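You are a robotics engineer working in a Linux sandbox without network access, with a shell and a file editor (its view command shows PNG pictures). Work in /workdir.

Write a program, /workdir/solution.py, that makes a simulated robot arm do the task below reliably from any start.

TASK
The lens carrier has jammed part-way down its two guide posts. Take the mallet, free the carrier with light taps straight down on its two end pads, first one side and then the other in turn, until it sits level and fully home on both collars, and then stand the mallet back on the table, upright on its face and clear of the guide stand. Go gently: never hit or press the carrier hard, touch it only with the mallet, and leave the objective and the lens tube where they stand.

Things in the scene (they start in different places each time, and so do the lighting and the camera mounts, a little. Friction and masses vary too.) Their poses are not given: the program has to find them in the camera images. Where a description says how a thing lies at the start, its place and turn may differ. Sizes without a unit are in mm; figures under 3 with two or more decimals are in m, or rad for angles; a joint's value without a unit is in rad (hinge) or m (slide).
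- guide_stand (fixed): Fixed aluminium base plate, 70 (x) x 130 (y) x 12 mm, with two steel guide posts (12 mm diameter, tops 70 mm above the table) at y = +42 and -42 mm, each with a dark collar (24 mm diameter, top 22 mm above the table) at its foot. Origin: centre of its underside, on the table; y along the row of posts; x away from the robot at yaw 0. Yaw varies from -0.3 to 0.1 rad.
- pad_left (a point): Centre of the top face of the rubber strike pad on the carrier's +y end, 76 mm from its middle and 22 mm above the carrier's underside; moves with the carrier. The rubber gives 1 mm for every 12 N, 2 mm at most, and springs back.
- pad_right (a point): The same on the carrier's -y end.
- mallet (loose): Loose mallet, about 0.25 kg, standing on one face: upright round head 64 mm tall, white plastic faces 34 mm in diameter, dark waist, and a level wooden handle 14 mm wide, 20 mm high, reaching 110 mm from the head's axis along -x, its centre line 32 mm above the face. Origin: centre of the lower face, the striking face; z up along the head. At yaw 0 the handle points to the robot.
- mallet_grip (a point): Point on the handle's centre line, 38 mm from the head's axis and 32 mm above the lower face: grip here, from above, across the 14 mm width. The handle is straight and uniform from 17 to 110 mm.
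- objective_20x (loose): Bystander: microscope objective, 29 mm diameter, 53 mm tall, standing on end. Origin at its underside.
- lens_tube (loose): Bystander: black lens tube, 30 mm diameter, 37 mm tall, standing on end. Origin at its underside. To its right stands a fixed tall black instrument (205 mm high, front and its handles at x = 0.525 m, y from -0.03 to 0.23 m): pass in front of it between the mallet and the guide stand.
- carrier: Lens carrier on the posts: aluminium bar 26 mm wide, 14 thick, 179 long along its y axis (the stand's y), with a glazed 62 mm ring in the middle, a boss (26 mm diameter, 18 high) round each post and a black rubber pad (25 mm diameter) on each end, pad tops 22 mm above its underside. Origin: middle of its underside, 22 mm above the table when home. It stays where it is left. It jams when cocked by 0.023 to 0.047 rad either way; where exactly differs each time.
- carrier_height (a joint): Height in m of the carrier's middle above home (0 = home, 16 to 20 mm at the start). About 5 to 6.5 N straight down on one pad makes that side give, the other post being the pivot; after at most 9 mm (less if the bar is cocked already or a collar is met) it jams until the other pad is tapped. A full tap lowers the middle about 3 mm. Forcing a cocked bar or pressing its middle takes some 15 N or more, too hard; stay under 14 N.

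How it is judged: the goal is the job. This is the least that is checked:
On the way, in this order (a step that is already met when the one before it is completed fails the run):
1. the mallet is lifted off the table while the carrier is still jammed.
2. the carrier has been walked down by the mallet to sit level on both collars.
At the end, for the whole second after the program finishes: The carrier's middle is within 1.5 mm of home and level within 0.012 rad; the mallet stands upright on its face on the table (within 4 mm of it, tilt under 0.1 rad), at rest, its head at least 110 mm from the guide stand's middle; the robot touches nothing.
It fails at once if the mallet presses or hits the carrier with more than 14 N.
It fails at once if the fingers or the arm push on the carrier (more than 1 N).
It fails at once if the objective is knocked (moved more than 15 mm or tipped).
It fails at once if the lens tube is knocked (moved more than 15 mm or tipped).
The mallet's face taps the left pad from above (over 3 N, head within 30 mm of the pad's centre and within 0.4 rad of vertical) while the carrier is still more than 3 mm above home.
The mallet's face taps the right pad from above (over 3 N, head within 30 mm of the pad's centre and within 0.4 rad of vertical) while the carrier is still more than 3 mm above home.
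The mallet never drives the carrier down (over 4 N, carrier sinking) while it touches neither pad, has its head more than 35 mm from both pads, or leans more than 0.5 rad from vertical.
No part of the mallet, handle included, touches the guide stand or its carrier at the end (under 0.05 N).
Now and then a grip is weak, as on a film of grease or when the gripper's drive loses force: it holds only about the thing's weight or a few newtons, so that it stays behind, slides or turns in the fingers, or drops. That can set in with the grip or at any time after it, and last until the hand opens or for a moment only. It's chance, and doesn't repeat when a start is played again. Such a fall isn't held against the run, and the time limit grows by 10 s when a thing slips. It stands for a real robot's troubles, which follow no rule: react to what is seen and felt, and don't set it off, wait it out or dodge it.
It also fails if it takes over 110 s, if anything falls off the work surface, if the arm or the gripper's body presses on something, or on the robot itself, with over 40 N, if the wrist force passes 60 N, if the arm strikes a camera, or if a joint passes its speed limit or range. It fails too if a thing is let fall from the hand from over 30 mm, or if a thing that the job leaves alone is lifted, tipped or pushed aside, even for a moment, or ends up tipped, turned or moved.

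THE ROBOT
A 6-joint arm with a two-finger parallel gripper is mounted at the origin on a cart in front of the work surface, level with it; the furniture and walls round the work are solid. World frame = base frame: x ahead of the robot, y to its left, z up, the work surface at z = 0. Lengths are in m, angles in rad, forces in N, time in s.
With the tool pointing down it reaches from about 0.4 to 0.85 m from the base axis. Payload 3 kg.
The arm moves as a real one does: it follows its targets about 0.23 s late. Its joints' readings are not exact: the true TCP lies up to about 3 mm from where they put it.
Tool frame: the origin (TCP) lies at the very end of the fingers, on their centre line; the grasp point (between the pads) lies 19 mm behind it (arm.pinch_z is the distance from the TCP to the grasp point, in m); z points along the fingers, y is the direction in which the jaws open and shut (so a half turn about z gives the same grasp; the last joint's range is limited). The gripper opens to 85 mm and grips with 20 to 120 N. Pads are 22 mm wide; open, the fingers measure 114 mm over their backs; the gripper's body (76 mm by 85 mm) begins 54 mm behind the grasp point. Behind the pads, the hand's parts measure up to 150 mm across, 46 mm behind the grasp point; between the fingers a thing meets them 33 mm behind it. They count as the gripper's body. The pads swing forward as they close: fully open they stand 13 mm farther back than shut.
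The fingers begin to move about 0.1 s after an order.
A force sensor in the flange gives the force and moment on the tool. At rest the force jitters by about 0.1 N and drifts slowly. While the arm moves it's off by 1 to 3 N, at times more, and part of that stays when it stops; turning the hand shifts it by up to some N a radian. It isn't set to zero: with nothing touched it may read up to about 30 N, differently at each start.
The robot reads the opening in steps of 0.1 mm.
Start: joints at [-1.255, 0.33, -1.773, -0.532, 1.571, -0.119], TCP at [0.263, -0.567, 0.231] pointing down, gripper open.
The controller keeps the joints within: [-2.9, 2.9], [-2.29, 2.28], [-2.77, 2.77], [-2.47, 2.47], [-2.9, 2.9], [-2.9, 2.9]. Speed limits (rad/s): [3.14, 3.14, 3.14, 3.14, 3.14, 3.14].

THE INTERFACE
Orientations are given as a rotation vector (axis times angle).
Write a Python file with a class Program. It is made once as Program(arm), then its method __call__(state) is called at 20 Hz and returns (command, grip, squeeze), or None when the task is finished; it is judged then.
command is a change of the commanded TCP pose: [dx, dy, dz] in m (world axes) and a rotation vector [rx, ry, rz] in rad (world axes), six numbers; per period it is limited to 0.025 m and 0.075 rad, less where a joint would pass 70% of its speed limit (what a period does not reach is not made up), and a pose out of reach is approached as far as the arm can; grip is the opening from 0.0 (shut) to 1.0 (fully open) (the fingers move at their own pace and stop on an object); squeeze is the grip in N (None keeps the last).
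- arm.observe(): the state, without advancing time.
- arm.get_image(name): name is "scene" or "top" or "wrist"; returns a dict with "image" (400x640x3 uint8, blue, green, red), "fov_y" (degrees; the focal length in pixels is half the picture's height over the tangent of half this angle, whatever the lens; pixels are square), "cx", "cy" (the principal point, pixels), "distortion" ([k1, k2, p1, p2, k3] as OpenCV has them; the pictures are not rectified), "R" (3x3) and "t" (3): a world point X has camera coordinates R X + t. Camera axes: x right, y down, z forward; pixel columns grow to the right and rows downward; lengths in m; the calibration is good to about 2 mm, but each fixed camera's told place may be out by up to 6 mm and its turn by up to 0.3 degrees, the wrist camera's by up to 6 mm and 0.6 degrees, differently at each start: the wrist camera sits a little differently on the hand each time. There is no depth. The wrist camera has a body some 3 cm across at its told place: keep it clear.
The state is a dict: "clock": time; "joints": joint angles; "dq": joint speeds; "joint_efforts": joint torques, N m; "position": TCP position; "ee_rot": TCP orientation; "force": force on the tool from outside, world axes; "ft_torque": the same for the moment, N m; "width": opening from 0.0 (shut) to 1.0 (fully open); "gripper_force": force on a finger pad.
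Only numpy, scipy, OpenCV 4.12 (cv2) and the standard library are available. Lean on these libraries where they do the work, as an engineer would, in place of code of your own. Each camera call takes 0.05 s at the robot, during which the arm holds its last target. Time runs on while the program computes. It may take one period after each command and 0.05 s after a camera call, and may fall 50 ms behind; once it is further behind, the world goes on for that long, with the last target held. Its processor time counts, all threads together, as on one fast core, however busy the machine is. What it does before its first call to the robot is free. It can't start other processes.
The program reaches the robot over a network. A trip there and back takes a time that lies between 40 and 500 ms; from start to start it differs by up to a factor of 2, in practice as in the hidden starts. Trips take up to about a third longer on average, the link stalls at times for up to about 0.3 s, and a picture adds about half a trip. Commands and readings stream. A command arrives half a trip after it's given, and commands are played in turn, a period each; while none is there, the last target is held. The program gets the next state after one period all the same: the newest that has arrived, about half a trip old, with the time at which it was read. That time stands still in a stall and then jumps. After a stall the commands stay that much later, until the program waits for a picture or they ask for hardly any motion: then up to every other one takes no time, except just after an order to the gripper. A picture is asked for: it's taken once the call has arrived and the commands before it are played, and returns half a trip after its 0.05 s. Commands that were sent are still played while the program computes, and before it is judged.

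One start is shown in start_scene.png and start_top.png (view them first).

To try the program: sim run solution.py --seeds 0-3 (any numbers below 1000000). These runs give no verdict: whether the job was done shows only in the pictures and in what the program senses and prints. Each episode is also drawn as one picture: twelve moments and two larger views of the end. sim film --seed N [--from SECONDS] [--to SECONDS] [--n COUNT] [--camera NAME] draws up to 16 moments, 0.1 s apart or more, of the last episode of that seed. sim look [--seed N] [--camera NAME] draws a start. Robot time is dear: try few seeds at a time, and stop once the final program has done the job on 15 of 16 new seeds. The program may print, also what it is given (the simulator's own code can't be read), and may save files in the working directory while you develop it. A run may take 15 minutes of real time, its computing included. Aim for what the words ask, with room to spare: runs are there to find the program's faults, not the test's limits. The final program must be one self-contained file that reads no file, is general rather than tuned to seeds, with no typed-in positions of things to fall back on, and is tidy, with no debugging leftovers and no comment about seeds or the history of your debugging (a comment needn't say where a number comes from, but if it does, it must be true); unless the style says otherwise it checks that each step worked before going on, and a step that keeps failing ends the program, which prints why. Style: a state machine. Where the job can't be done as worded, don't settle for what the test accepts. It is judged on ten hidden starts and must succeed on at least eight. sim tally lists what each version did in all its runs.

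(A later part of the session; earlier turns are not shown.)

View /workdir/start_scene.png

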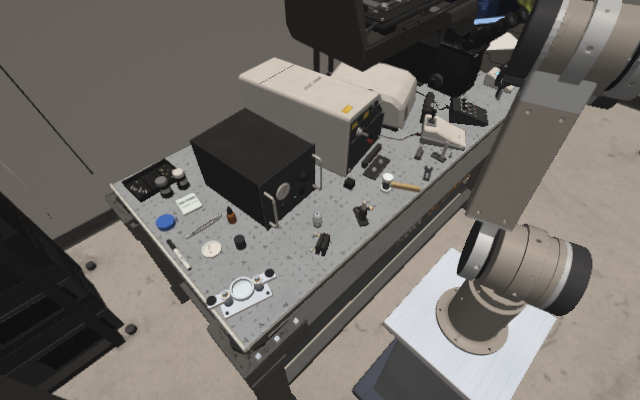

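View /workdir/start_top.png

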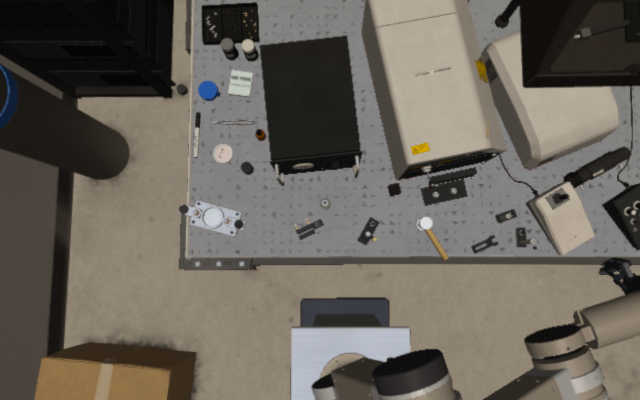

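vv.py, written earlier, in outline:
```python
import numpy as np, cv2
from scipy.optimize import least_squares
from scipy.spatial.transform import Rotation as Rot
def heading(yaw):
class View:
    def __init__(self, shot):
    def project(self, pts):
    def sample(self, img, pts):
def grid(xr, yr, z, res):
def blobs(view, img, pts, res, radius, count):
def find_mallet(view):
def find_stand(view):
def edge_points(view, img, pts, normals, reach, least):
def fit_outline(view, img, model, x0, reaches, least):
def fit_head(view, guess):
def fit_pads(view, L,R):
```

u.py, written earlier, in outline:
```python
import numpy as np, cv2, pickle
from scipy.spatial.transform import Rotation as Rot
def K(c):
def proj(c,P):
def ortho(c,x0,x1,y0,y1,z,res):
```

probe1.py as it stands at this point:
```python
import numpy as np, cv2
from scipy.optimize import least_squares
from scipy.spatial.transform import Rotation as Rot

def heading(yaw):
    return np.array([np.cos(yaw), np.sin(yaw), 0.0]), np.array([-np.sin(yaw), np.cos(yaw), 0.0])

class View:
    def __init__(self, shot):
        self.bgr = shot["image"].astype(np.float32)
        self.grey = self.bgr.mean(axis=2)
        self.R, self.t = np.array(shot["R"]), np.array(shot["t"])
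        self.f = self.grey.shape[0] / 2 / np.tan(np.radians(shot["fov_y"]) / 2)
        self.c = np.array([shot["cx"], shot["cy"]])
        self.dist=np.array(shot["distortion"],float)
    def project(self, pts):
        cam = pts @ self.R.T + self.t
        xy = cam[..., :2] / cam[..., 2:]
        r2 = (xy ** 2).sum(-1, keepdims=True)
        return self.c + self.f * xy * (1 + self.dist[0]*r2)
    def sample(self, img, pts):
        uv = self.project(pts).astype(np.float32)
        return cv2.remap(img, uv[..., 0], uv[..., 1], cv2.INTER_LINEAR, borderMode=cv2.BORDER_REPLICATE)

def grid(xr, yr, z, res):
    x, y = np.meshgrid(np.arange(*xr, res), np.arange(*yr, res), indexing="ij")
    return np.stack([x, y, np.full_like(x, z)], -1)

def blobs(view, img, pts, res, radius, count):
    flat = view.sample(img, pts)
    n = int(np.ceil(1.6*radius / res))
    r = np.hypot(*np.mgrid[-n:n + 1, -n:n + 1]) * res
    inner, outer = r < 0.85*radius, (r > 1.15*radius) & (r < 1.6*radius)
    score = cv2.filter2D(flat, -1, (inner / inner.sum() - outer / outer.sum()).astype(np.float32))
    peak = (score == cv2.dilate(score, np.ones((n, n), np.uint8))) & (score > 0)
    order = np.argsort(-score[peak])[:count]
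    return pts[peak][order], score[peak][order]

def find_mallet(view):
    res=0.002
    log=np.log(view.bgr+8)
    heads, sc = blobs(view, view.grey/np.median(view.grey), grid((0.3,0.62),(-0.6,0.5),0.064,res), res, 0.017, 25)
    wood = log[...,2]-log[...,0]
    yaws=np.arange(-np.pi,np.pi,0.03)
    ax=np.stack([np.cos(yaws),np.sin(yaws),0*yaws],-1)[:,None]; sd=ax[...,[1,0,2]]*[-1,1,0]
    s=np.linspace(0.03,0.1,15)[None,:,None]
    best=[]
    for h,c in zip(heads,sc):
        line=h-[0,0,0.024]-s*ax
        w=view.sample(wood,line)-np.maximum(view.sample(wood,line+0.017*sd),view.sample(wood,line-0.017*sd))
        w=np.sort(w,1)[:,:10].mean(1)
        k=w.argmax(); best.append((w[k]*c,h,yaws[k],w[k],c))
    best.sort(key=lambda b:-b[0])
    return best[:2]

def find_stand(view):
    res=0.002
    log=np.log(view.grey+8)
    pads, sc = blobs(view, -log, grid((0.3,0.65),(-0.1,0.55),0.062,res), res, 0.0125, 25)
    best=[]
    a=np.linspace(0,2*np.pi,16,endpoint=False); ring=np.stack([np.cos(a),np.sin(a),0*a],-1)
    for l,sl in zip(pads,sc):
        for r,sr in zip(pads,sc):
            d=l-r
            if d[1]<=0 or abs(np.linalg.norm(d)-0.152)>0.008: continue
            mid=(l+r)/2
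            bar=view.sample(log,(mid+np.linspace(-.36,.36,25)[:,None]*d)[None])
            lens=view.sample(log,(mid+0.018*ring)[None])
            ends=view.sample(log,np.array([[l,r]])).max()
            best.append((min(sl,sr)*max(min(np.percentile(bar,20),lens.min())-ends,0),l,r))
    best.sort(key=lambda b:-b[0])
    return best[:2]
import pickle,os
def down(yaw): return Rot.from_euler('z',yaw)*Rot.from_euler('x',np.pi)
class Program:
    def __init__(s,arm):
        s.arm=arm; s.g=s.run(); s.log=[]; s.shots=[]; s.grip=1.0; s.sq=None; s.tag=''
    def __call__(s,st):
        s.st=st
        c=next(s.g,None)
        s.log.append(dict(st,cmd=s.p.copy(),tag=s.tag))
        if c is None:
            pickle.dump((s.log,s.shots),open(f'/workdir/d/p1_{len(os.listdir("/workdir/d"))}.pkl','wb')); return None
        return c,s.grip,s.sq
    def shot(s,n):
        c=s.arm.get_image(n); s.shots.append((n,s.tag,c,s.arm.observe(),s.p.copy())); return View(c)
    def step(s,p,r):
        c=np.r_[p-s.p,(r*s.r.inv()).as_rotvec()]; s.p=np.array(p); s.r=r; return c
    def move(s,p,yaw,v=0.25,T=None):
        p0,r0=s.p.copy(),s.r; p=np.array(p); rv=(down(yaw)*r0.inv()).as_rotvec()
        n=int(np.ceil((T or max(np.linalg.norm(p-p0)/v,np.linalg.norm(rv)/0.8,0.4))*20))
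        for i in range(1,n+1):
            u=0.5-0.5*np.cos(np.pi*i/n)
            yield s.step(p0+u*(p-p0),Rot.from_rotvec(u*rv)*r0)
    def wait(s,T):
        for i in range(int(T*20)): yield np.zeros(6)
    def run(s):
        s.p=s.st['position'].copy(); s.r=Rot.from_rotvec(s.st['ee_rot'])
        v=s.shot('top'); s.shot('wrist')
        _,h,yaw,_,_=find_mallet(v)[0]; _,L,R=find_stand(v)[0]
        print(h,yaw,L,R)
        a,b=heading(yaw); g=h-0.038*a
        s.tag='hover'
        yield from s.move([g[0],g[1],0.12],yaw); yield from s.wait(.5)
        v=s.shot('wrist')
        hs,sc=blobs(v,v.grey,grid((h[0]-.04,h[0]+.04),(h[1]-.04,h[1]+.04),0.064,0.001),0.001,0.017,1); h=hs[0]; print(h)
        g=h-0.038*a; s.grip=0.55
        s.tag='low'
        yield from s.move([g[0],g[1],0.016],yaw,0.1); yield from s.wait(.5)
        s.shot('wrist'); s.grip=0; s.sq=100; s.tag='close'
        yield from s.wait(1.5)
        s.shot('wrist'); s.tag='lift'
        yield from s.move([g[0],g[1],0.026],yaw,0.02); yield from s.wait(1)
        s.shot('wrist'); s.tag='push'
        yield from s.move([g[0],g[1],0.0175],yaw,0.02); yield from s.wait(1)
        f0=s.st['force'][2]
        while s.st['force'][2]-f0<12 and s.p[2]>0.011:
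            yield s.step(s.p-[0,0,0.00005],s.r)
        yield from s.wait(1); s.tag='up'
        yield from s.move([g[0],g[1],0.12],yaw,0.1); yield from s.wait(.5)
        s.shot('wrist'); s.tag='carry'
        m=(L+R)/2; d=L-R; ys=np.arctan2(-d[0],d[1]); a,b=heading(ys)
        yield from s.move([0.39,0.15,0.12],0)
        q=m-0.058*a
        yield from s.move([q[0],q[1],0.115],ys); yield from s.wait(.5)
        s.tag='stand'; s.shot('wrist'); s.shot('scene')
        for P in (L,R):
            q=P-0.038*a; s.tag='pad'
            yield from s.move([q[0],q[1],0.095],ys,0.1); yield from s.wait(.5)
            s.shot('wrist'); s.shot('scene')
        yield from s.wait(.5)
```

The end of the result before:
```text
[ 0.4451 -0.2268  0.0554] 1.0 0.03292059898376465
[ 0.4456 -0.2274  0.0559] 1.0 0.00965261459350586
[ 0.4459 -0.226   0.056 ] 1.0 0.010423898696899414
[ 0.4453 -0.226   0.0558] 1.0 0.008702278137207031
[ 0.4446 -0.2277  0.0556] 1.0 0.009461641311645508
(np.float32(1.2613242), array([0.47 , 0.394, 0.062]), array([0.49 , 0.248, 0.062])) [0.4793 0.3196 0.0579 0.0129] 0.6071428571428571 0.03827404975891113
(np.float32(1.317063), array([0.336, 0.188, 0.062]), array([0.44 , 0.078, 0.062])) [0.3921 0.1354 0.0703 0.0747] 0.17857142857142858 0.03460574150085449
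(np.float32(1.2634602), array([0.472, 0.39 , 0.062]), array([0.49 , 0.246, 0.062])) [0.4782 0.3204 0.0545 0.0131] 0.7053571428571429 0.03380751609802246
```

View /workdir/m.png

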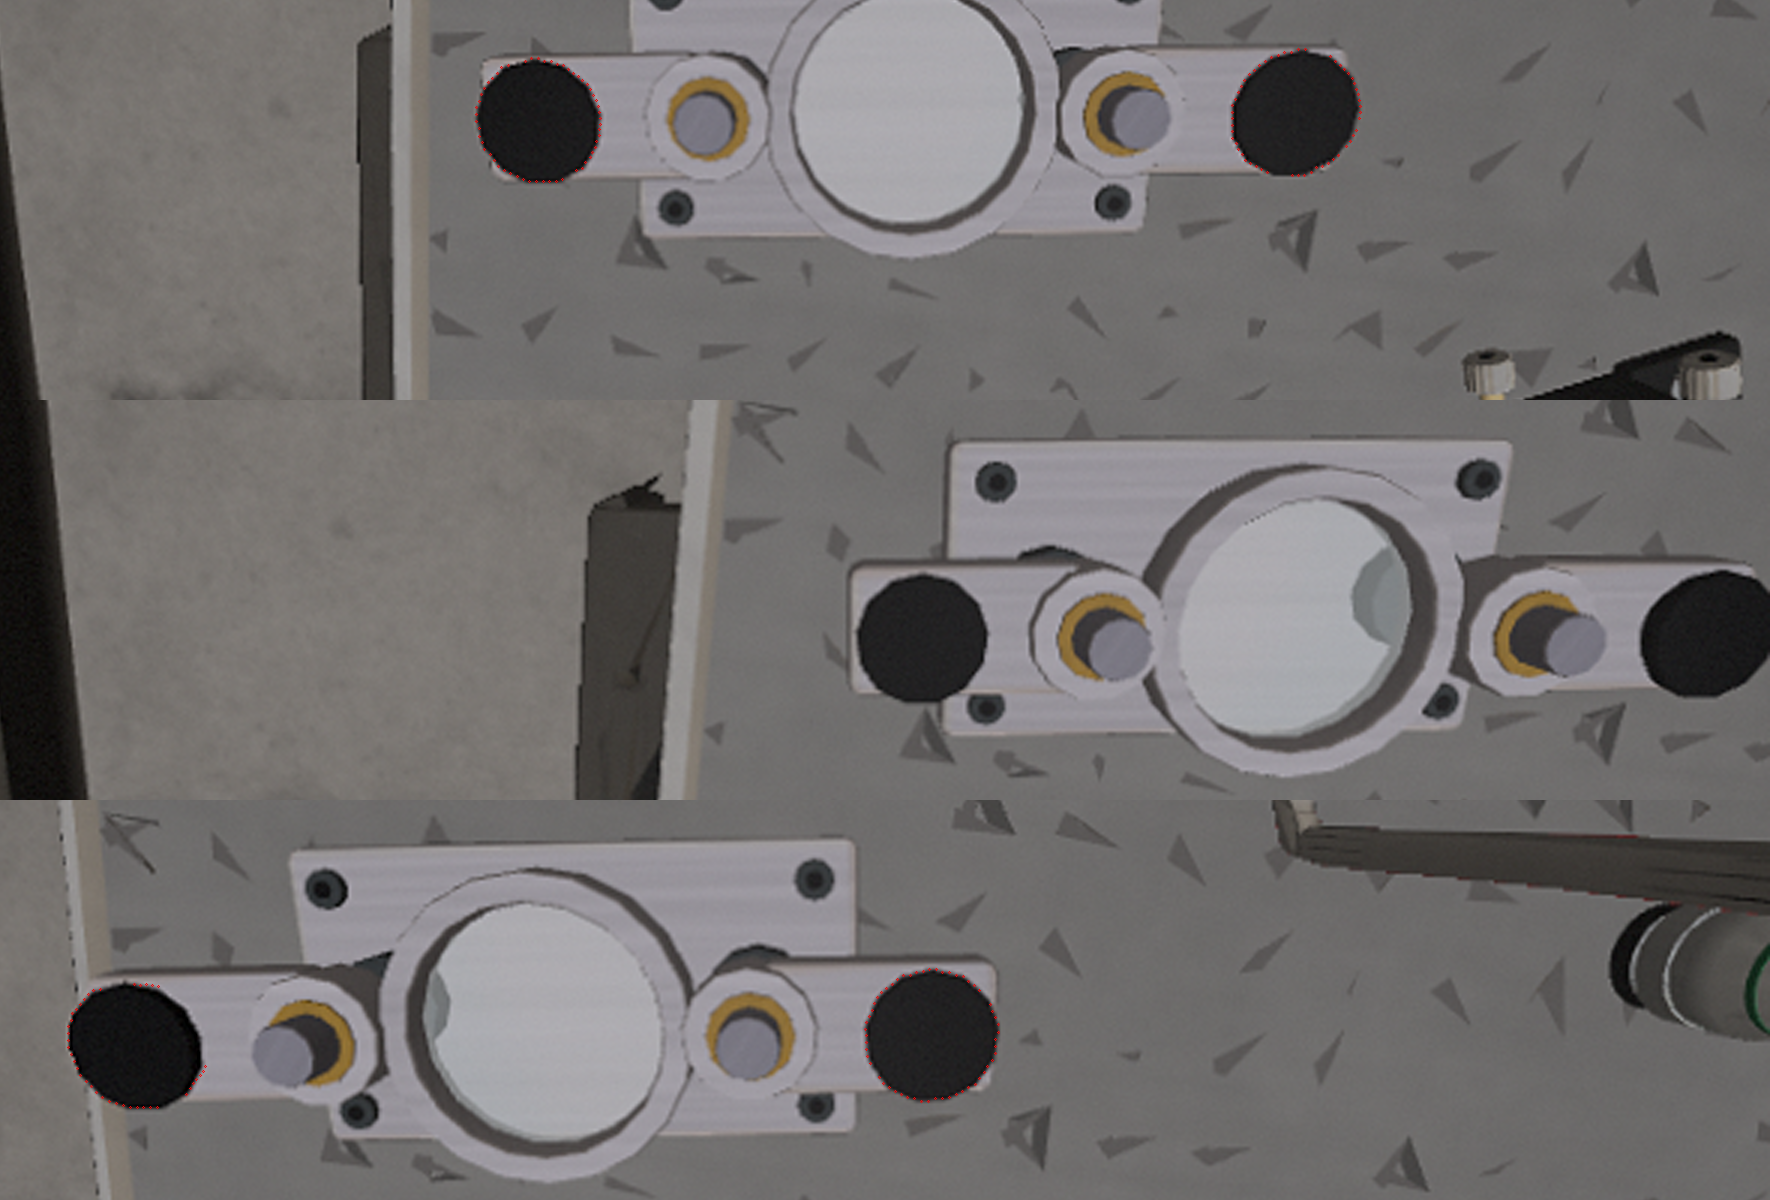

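```bash
cd /workdir; cat > c1.py <<'E'
from vv import *
import pickle,time
np.set_printoptions(precision=4,suppress=True)
log,shots=pickle.load(open('d/p1_1.pkl','rb'))
W=[s for s in shots if s[0]=='wrist']
for k in (6,8):
  view=View(W[k][2]);eye=-view.R.T@view.t
  L,R=np.array([0.47 , 0.394, 0.062]),np.array([0.49 , 0.248, 0.062]);d=L-R
  drop=[(RING@(eye-p)>0)[:,None]*np.array([0,0,-1]) for p in (L,R)]
  def model(p):
        side=0.076*heading(p[3]*10)[1]
        return np.vstack([p[:3]+side+p[4]*RING+drop[0]*p[5],p[:3]-side+p[4]*RING+drop[1]*p[5]]),np.vstack([RING,RING])
  print(fit_outline(view,-view.grey,model,np.r_[(L+R)/2,np.arctan2(-d[0],d[1])/10,.0123,.006],(0.005,0.003,0.002,0.002),8)[:2])
E
python3 c1.py
python3 - <<'E'
s=open('/workdir/probe1.py').read()
s=s[s.index('import pickle,os'):s.index("        hs,sc=blobs")].replace('p1_','p2_')
s+='''        hs,sc=blobs(v,v.grey,grid((h[0]-.04,h[0]+.04),(h[1]-.04,h[1]+.04),0.064,0.001),0.001,0.017,1); h,q,_=fit_head(v,hs[0]); print(h,q)
        g=h-0.038*a; s.grip=0.55
        s.tag='low'
        yield from s.move([g[0],g[1],0.013],yaw,0.1); yield from s.wait(.5)
        s.grip=0; s.sq=100; s.tag='close'
        yield from s.wait(1.2)
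        s.tag='lift'
        yield from s.move([g[0],g[1],0.03],yaw,0.04); yield from s.wait(.6)
        v=s.shot('wrist'); st=s.arm.observe(); h2,q,_=fit_head(v,h+[0,0,0.017]); off=s.r.inv().apply(h2-st['position']); print(off,q,st['gripper_force'])
        if h2[2]-h[2]<0.012: return
        yield from s.move([g[0],g[1],0.12],yaw,0.15); s.tag='carry'
        m=(L+R)/2; d=L-R; ys=np.arctan2(-d[0],d[1]); a,b=heading(ys)
        yield from s.move([0.39,0.15,0.12],0)
        q=m-0.058*a
        yield from s.move([q[0],q[1],0.115],ys); yield from s.wait(.5)
        s.tag='stand'; v=s.shot('wrist')
        pb=[blobs(v,-np.log(v.grey+8),grid((p[0]-.03,p[0]+.03),(p[1]-.03,p[1]+.03),0.06,0.001),0.001,0.0125,1)[0][0] for p in (L,R)]
        x,q,_=fit_pads(v,*pb); print(x,q); ys=x[3]*10; a,b=heading(ys)
        for sg in (1,-1,1):
            P=x[:3]+sg*0.078*b-down(ys).apply(off)+[0,0,0.064]; print(P)
            s.tag='pad'
            yield from s.move(P+[0,0,0.025],ys,0.1)
            yield from s.move(P+[0,0,0.006],ys,0.03); yield from s.wait(1)
            s.shot('wrist')
            f0=s.st['force'][2]; s.tag='tap'
            while s.st['force'][2]-f0<10.5 and s.p[2]>P[2]-0.02:
                yield s.step(s.p-[0,0,0.00006 if s.st['force'][2]-f0>3 else 0.00012],s.r)
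            yield from s.wait(.6); s.tag='off'
            yield from s.move(P+[0,0,0.025],ys,0.03)
'''
open('/workdir/probe2.py','w').write(open('/workdir/vv.py').read().replace('-0.008]','-0.004]')+s)
E
sim run probe2.py --seeds 4
```

```text
(array([0.4791, 0.3206, 0.0557, 0.0133, 0.0121, 0.003 ]), np.float64(1.0))
(array([0.4783, 0.3205, 0.0547, 0.0133, 0.0121, 0.0027]), np.float64(1.0))
seed 4: ran (57.23 s)
  peaks (forces smoothed over 0.04 s; joint_speed as a share of its limit): {'wrist_N': 12.39, 'joint_speed': 0.29}
  printed:
    [ 0.442 -0.22   0.064] -0.08159265358981305 [0.466 0.4   0.062] [0.484 0.25  0.062]
    [ 0.44510821 -0.22681274  0.05553762] 1.0
    [ 0.03879873  0.00016528 -0.04205852] 1.0 97.45015740394592
    [0.47904596 0.3205159  0.05546944 0.01325002] 0.9910714285714286
    [0.43026068 0.39287023 0.07741092]
    [0.45087028 0.23823762 0.07741092]
    [0.43026068 0.39287023 0.07741092]
seed 4 drawn, picture: /workdir/pics/film_3_4.png
1 run
```

```bash
cd /workdir; cat > pl.py <<'E'
from u import *
import sys
log,shots=pickle.load(open(sys.argv[1],'rb'))[:2]
t0,t1=float(sys.argv[2]),float(sys.argv[3])
log=[l for l in log if t0<=l['clock']<=t1]
A=lambda k:np.array([l[k] for l in log])
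t=A('clock');zmax=float(sys.argv[4]) if len(sys.argv)>4 else 1e3
plot(t,[('z cmd,meas',np.minimum(np.c_[A('cmd')[:,2],A('position')[:,2]]*1000,zmax)),('err',np.clip((A('position')-A('cmd'))*1000,-3,3)),('fz',A('force')[:,2]),('fxy',A('force')[:,:2]-A('force')[0,:2]),('tq',A('ft_torque')-A('ft_torque')[0]),('eff',A('joint_efforts')[:,1:4]-A('joint_efforts')[0,1:4])])
E
python3 pl.py d/p2_2.pkl 12 58 92
```

View /workdir/m.png

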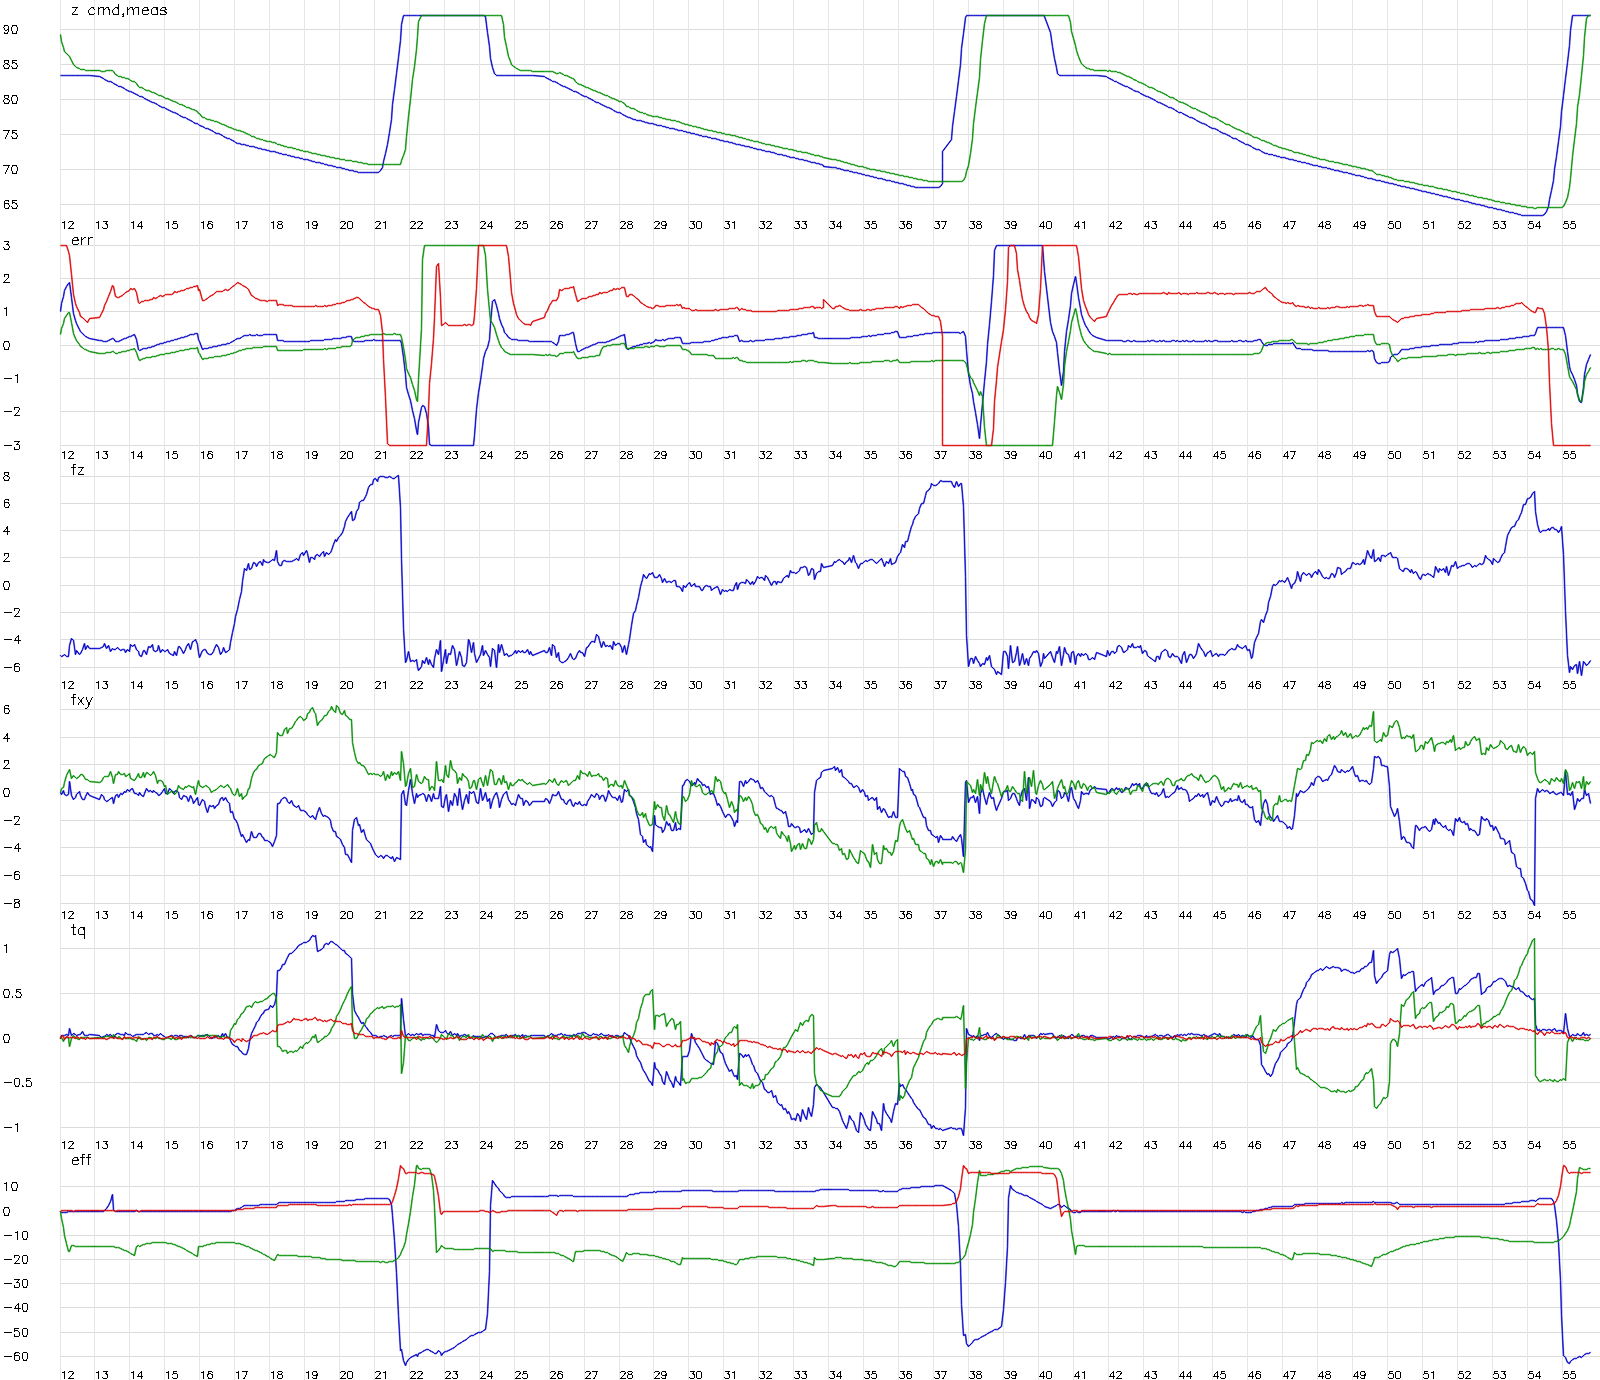

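```bash
cd /workdir; python3 -c "
from u import *
np.set_printoptions(precision=2,suppress=True,linewidth=200)
log,shots=pickle.load(open('d/p2_2.pkl','rb'))
prev=None
for i,l in enumerate(log):
  if l['tag']=='tap' and log[i-1]['tag']!='tap': f0=np.mean([q['force'] for q in log[i:i+20]],0);print('---',f0)
  if l['tag']=='tap' and l['force'][2]-f0[2]>0.6 and i%3==0: print('%.2f c%.2f m%.2f'%(l['clock'],l['cmd'][2]*1e3,l['position'][2]*1e3),l['force']-f0,(Rot.from_rotvec(l['ee_rot'])*Rot.from_euler('x',np.pi)).as_rotvec()[:2]*1e3)
cv2.imwrite('m.png',np.vstack([np.hstack([shots[i][2]['image'],shots[i+1][2]['image']]) for i in (3,5)]))
"
```

View /workdir/m.png

```text
--- [-6.09 -1.22 -4.63]
16.98 c73.93 m75.71 [-1.71 -1.35  1.83] [-0.04 -1.39]
17.13 c73.63 m75.47 [-2.49 -1.43  3.58] [ 0.11 -1.66]
17.28 c73.45 m75.21 [-3.06 -1.44  5.87] [ 0.25 -1.87]
17.43 c73.27 m74.88 [-3.21 -0.84  5.79] [ 0.3  -1.89]
17.59 c73.09 m74.49 [-2.99  0.52  6.22] [ 0.3 -1.8]
17.73 c72.91 m74.25 [-2.74  0.87  6.36] [ 0.28 -1.75]
17.87 c72.73 m74.08 [-3.21  1.32  6.39] [ 0.29 -1.73]
18.03 c72.55 m73.87 [-3.4   1.58  6.34] [ 0.31 -1.72]
18.18 c72.37 m73.69 [-2.88  1.73  7.17] [ 0.32 -1.72]
18.33 c72.19 m73.41 [-0.24  3.    6.11] [ 0.24 -1.59]
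18.48 c72.01 m73.19 [-0.18  3.58  6.34] [ 0.16 -1.45]
18.62 c71.83 m73.01 [-0.37  3.45  6.38] [ 0.12 -1.36]
18.78 c71.65 m72.79 [-0.84  4.05  6.58] [ 0.1  -1.31]
18.93 c71.47 m72.62 [-1.07  4.19  7.  ] [ 0.13 -1.3 ]
19.07 c71.29 m72.46 [-1.39  4.58  6.97] [ 0.15 -1.31]
19.23 c71.11 m72.28 [-1.39  4.98  6.69] [ 0.17 -1.34]
19.38 c70.93 m72.10 [-1.2   3.69  6.85] [ 0.12 -1.34]
19.53 c70.75 m71.92 [-1.47  4.29  7.1 ] [ 0.15 -1.33]
19.68 c70.57 m71.77 [-1.55  4.75  6.92] [ 0.19 -1.36]
19.82 c70.39 m71.61 [-2.61  4.8   7.59] [ 0.21 -1.42]
19.98 c70.21 m71.47 [-3.04  4.98  8.09] [ 0.28 -1.49]
20.14 c70.03 m71.32 [-3.74  4.8   8.93] [ 0.33 -1.57]
20.28 c69.85 m71.19 [-4.52  4.16  9.79] [ 0.39 -1.64]
20.43 c69.67 m71.07 [-1.68  1.75  9.47] [ 0.33 -1.88]
20.57 c69.55 m70.94 [-2.11  1.02 10.7 ] [ 0.36 -1.99]
20.73 c69.55 m70.80 [-2.96  0.57 11.16] [ 0.43 -2.08]
20.88 c69.55 m70.68 [-3.48  0.22 12.01] [ 0.46 -2.13]
21.03 c69.55 m70.62 [-4.28  0.16 12.42] [ 0.5  -2.19]
--- [-6.38 -1.63 -5.14]
26.11 c82.57 m83.90 [0.36 0.02 0.83] [-0.47 -1.15]
27.16 c80.05 m81.49 [0.1  0.78 0.8 ] [-0.5  -1.04]
27.31 c79.69 m81.17 [0.15 0.48 0.92] [-0.47 -1.15]
27.44 c79.33 m80.89 [0.01 0.42 1.1 ] [-0.43 -1.26]
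27.61 c78.97 m80.55 [-0.11  0.32  0.65] [ 0.72 -1.1 ]
27.75 c78.61 m80.25 [ 0.39 -0.17  0.73] [ 0.76 -1.22]
27.91 c78.25 m79.92 [0.16 0.15 0.7 ] [ 0.8  -1.35]
28.36 c77.17 m78.69 [ 0.21 -1.08  2.16] [ 0.67 -0.96]
28.51 c76.99 m78.38 [-0.97 -1.93  3.7 ] [ 0.69 -1.07]
28.66 c76.81 m78.06 [-2.66 -2.15  5.56] [ 0.69 -1.15]
28.80 c76.63 m77.80 [-3.21 -2.6   5.67] [ 0.68 -1.14]
28.97 c76.45 m77.54 [-3.72 -3.05  6.11] [ 0.64 -1.1 ]
29.09 c76.27 m77.46 [-1.89 -1.63  5.72] [ 0.74 -1.37]
29.26 c76.09 m77.26 [-2.34 -2.4   5.35] [ 0.69 -1.33]
29.41 c75.91 m77.10 [-1.82 -2.35  5.43] [ 0.72 -1.41]
29.56 c75.73 m76.91 [-2.22 -2.93  5.49] [ 0.7  -1.37]
29.72 c75.55 m76.74 [-2.07 -2.95  5.07] [ 0.72 -1.43]
29.86 c75.37 m76.49 [ 1.03 -1.02  5.13] [ 0.69 -1.31]
30.01 c75.19 m76.28 [ 1.33 -0.89  5.38] [ 0.55 -1.18]
30.16 c75.01 m76.05 [ 1.28 -0.15  5.25] [ 0.1  -1.16]
30.32 c74.83 m75.86 [ 1.31 -0.19  5.04] [ 0.06 -1.13]
30.46 c74.65 m75.69 [ 1.08 -0.9   5.03] [ 0.04 -1.11]
30.61 c74.47 m75.51 [ 0.42 -0.7   5.09] [ 0.04 -1.11]
30.75 c74.29 m75.35 [0.13 0.43 4.99] [-0.33 -1.23]
30.91 c74.11 m75.17 [-0.49  0.07  4.49] [-0.37 -1.26]
31.06 c73.93 m75.00 [-1.25 -0.73  4.78] [-0.39 -1.31]
31.21 c73.75 m74.84 [-1.31 -1.36  4.78] [-0.38 -1.37]
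31.36 c73.57 m74.69 [-1.47 -1.94  5.32] [-0.34 -1.44]
31.50 c73.39 m74.48 [ 1.34 -1.01  5.31] [-0.35 -1.48]
31.66 c73.21 m74.24 [ 1.17 -1.32  5.58] [-0.41 -1.27]
31.82 c73.03 m74.03 [ 1.46 -1.58  5.44] [-0.45 -1.2 ]
31.96 c72.85 m73.86 [ 1.42 -2.34  5.8 ] [-0.48 -1.19]
32.10 c72.67 m73.69 [ 0.86 -3.02  5.71] [-0.5  -1.17]
32.26 c72.49 m73.50 [ 0.37 -3.63  5.68] [-0.51 -1.18]
32.41 c72.31 m73.32 [ 0.16 -3.34  5.42] [-0.53 -1.17]
32.55 c72.13 m73.16 [-0.66 -3.76  5.4 ] [-0.52 -1.21]
32.71 c71.95 m72.99 [-1.   -3.81  5.65] [-0.51 -1.25]
32.86 c71.77 m72.82 [-1.93 -3.88  5.68] [-0.51 -1.28]
33.02 c71.59 m72.65 [-2.03 -4.57  6.07] [-0.49 -1.34]
33.16 c71.41 m72.50 [-2.03 -4.45  6.24] [-0.48 -1.41]
33.32 c71.23 m72.34 [-2.17 -4.8   6.52] [-0.44 -1.5 ]
33.46 c71.05 m72.19 [-2.25 -4.12  5.92] [-0.42 -1.55]
33.61 c70.87 m71.97 [ 0.49 -3.15  5.58] [-0.42 -1.46]
33.76 c70.69 m71.80 [ 1.62 -3.55  6.14] [-0.42 -1.56]
33.84 c70.51 m71.69 [ 2.13 -3.58  6.46] [-0.45 -1.51]
33.84 c70.33 m71.69 [ 2.13 -3.58  6.46] [-0.45 -1.51]
34.21 c70.15 m71.29 [ 2.12 -4.46  6.79] [-0.54 -1.32]
34.36 c69.97 m71.12 [ 2.18 -4.8   6.89] [-0.58 -1.28]
34.51 c69.79 m70.87 [ 1.47 -5.58  6.9 ] [-0.6  -1.28]
34.66 c69.61 m70.66 [ 1.17 -5.16  6.79] [-0.57 -1.26]
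34.81 c69.43 m70.47 [ 1.04 -5.83  6.72] [-0.6  -1.26]
34.96 c69.25 m70.29 [ 0.78 -5.07  6.74] [-0.56 -1.27]
35.11 c69.07 m70.12 [ 0.33 -5.76  6.9 ] [-0.57 -1.3 ]
35.26 c68.89 m69.97 [ 0.14 -4.52  7.04] [-0.51 -1.35]
35.41 c68.71 m69.80 [-0.71 -5.62  6.85] [-0.52 -1.4 ]
35.56 c68.53 m69.63 [-0.66 -4.56  6.71] [-0.46 -1.43]
35.71 c68.35 m69.47 [-1.27 -5.07  6.72] [-0.47 -1.51]
35.86 c68.17 m69.31 [-0.82 -5.    6.77] [-0.43 -1.53]
36.02 c67.99 m69.10 [ 2.25 -3.19  7.44] [-0.42 -1.59]
36.16 c67.81 m68.96 [ 2.04 -3.1   7.88] [-0.38 -1.65]
36.31 c67.63 m68.81 [ 1.19 -3.52  8.94] [-0.4  -1.72]
36.44 c67.45 m68.68 [ 0.35 -4.04  9.87] [-0.38 -1.79]
36.61 c67.33 m68.52 [-0.58 -4.93 10.79] [-0.36 -1.88]
36.76 c67.33 m68.37 [-1.31 -5.17 11.71] [-0.35 -1.96]
36.91 c67.33 m68.24 [-2.23 -5.95 12.33] [-0.32 -2.01]
37.06 c67.33 m68.19 [-2.74 -5.75 12.49] [-0.31 -2.04]
--- [-5.55 -2.26 -4.73]
46.29 c72.73 m74.34 [-2.32 -0.03  1.19] [-0.07 -1.43]
46.44 c72.37 m74.06 [-1.12 -1.47  1.99] [-0.04 -1.68]
46.60 c72.13 m73.73 [-1.75 -1.87  3.48] [ 0.02 -1.78]
46.74 c71.95 m73.42 [-2.4  -1.13  4.78] [ 0.07 -1.82]
46.89 c71.77 m73.10 [-2.37 -0.34  5.11] [ 0.09 -1.77]
47.04 c71.59 m72.86 [-2.57 -0.59  4.9 ] [ 0.09 -1.72]
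47.19 c71.41 m72.67 [-2.74 -0.68  4.96] [ 0.11 -1.72]
47.34 c71.23 m72.43 [-1.92  0.42  4.86] [ 0.04 -1.6 ]
47.49 c71.05 m72.21 [-0.17  1.53  5.  ] [ 0.06 -1.61]
47.64 c70.87 m72.01 [-0.25  2.19  5.54] [ 0.01 -1.51]
47.79 c70.69 m71.80 [0.24 3.02 5.53] [-0.02 -1.41]
47.94 c70.51 m71.61 [0.74 3.59 5.71] [-0.05 -1.38]
48.09 c70.33 m71.42 [0.78 3.69 5.63] [-0.06 -1.35]
48.24 c70.15 m71.26 [0.65 3.56 5.29] [-0.05 -1.38]
48.39 c69.97 m71.09 [1.04 3.73 5.56] [-0.04 -1.39]
48.52 c69.79 m70.93 [1.43 3.97 5.65] [-0.03 -1.4 ]
48.69 c69.61 m70.74 [1.4  4.37 5.53] [-0.02 -1.42]
48.84 c69.43 m70.57 [1.31 3.91 5.99] [-0.01 -1.44]
48.98 c69.25 m70.41 [1.56 3.77 6.39] [ 0.01 -1.46]
49.14 c69.07 m70.24 [0.93 3.97 6.31] [ 0.02 -1.5 ]
49.30 c68.89 m70.06 [0.56 4.6  6.65] [ 0.05 -1.5 ]
49.43 c68.71 m69.92 [0.41 4.45 7.24] [ 0.09 -1.53]
49.59 c68.53 m69.72 [1.44 5.77 7.38] [ 0.1  -1.52]
49.74 c68.35 m69.21 [2.3  3.59 6.79] [-0.43 -0.84]
49.89 c68.17 m69.03 [1.67 4.21 6.93] [-0.41 -0.82]
50.04 c67.99 m68.86 [0.11 4.76 7.05] [-0.34 -0.79]
50.19 c67.81 m68.55 [-2.02  4.94  6.78] [-0.55 -0.33]
50.33 c67.63 m68.36 [-2.39  4.6   5.98] [-0.62 -0.23]
50.49 c67.45 m68.26 [-3.54  3.83  5.95] [-0.37 -0.63]
50.64 c67.27 m68.11 [-4.02  3.95  5.67] [-0.32 -0.68]
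50.79 c67.09 m67.96 [-2.68  2.88  5.72] [-0.34 -0.77]
50.95 c66.91 m67.80 [-2.91  3.32  5.12] [-0.29 -0.83]
51.09 c66.73 m67.65 [-2.76  3.57  5.45] [-0.24 -0.89]
51.24 c66.55 m67.49 [-2.94  3.86  5.46] [-0.19 -0.91]
51.38 c66.37 m67.34 [-2.2   3.31  6.08] [-0.21 -0.99]
51.54 c66.19 m67.16 [-2.68  3.51  5.82] [-0.17 -1.01]
51.68 c66.01 m67.01 [-2.87  3.6   6.08] [-0.14 -1.03]
51.84 c65.83 m66.83 [-3.08  3.53  6.17] [-0.11 -1.06]
51.99 c65.65 m66.67 [-2.38  3.1   5.98] [-0.13 -1.13]
52.13 c65.47 m66.51 [-2.43  3.18  6.17] [-0.11 -1.14]
52.29 c65.29 m66.33 [-2.54  3.3   6.34] [-0.07 -1.16]
52.44 c65.11 m66.16 [-3.01  3.83  6.03] [-0.06 -1.18]
52.58 c64.93 m66.00 [-3.39  3.72  6.15] [-0.02 -1.18]
52.74 c64.75 m65.82 [-2.26  2.75  6.33] [-0.07 -1.25]
52.89 c64.57 m65.66 [-2.32  2.92  6.59] [-0.03 -1.28]
53.04 c64.39 m65.49 [-3.01  3.08  6.67] [-0.  -1.3]
53.19 c64.21 m65.32 [-3.34  3.4   6.5 ] [ 0.02 -1.3 ]
53.34 c64.03 m65.17 [-3.7   3.4   7.14] [ 0.07 -1.37]
53.49 c63.85 m65.02 [-3.79  3.21  8.69] [ 0.12 -1.43]
53.64 c63.67 m64.88 [-4.76  2.84  9.05] [ 0.16 -1.51]
53.79 c63.49 m64.74 [-5.82  2.82  9.94] [ 0.24 -1.58]
53.95 c63.43 m64.60 [-6.88  3.09 10.66] [ 0.3  -1.66]
54.09 c63.43 m64.47 [-8.01  2.82 11.19] [ 0.35 -1.73]
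54.23 c63.43 m64.41 [-0.7   1.37 10.15] [ 0.21 -2.01]
54.38 c63.43 m64.53 [-0.23  0.62  8.62] [ 0.5 -2.5]
```

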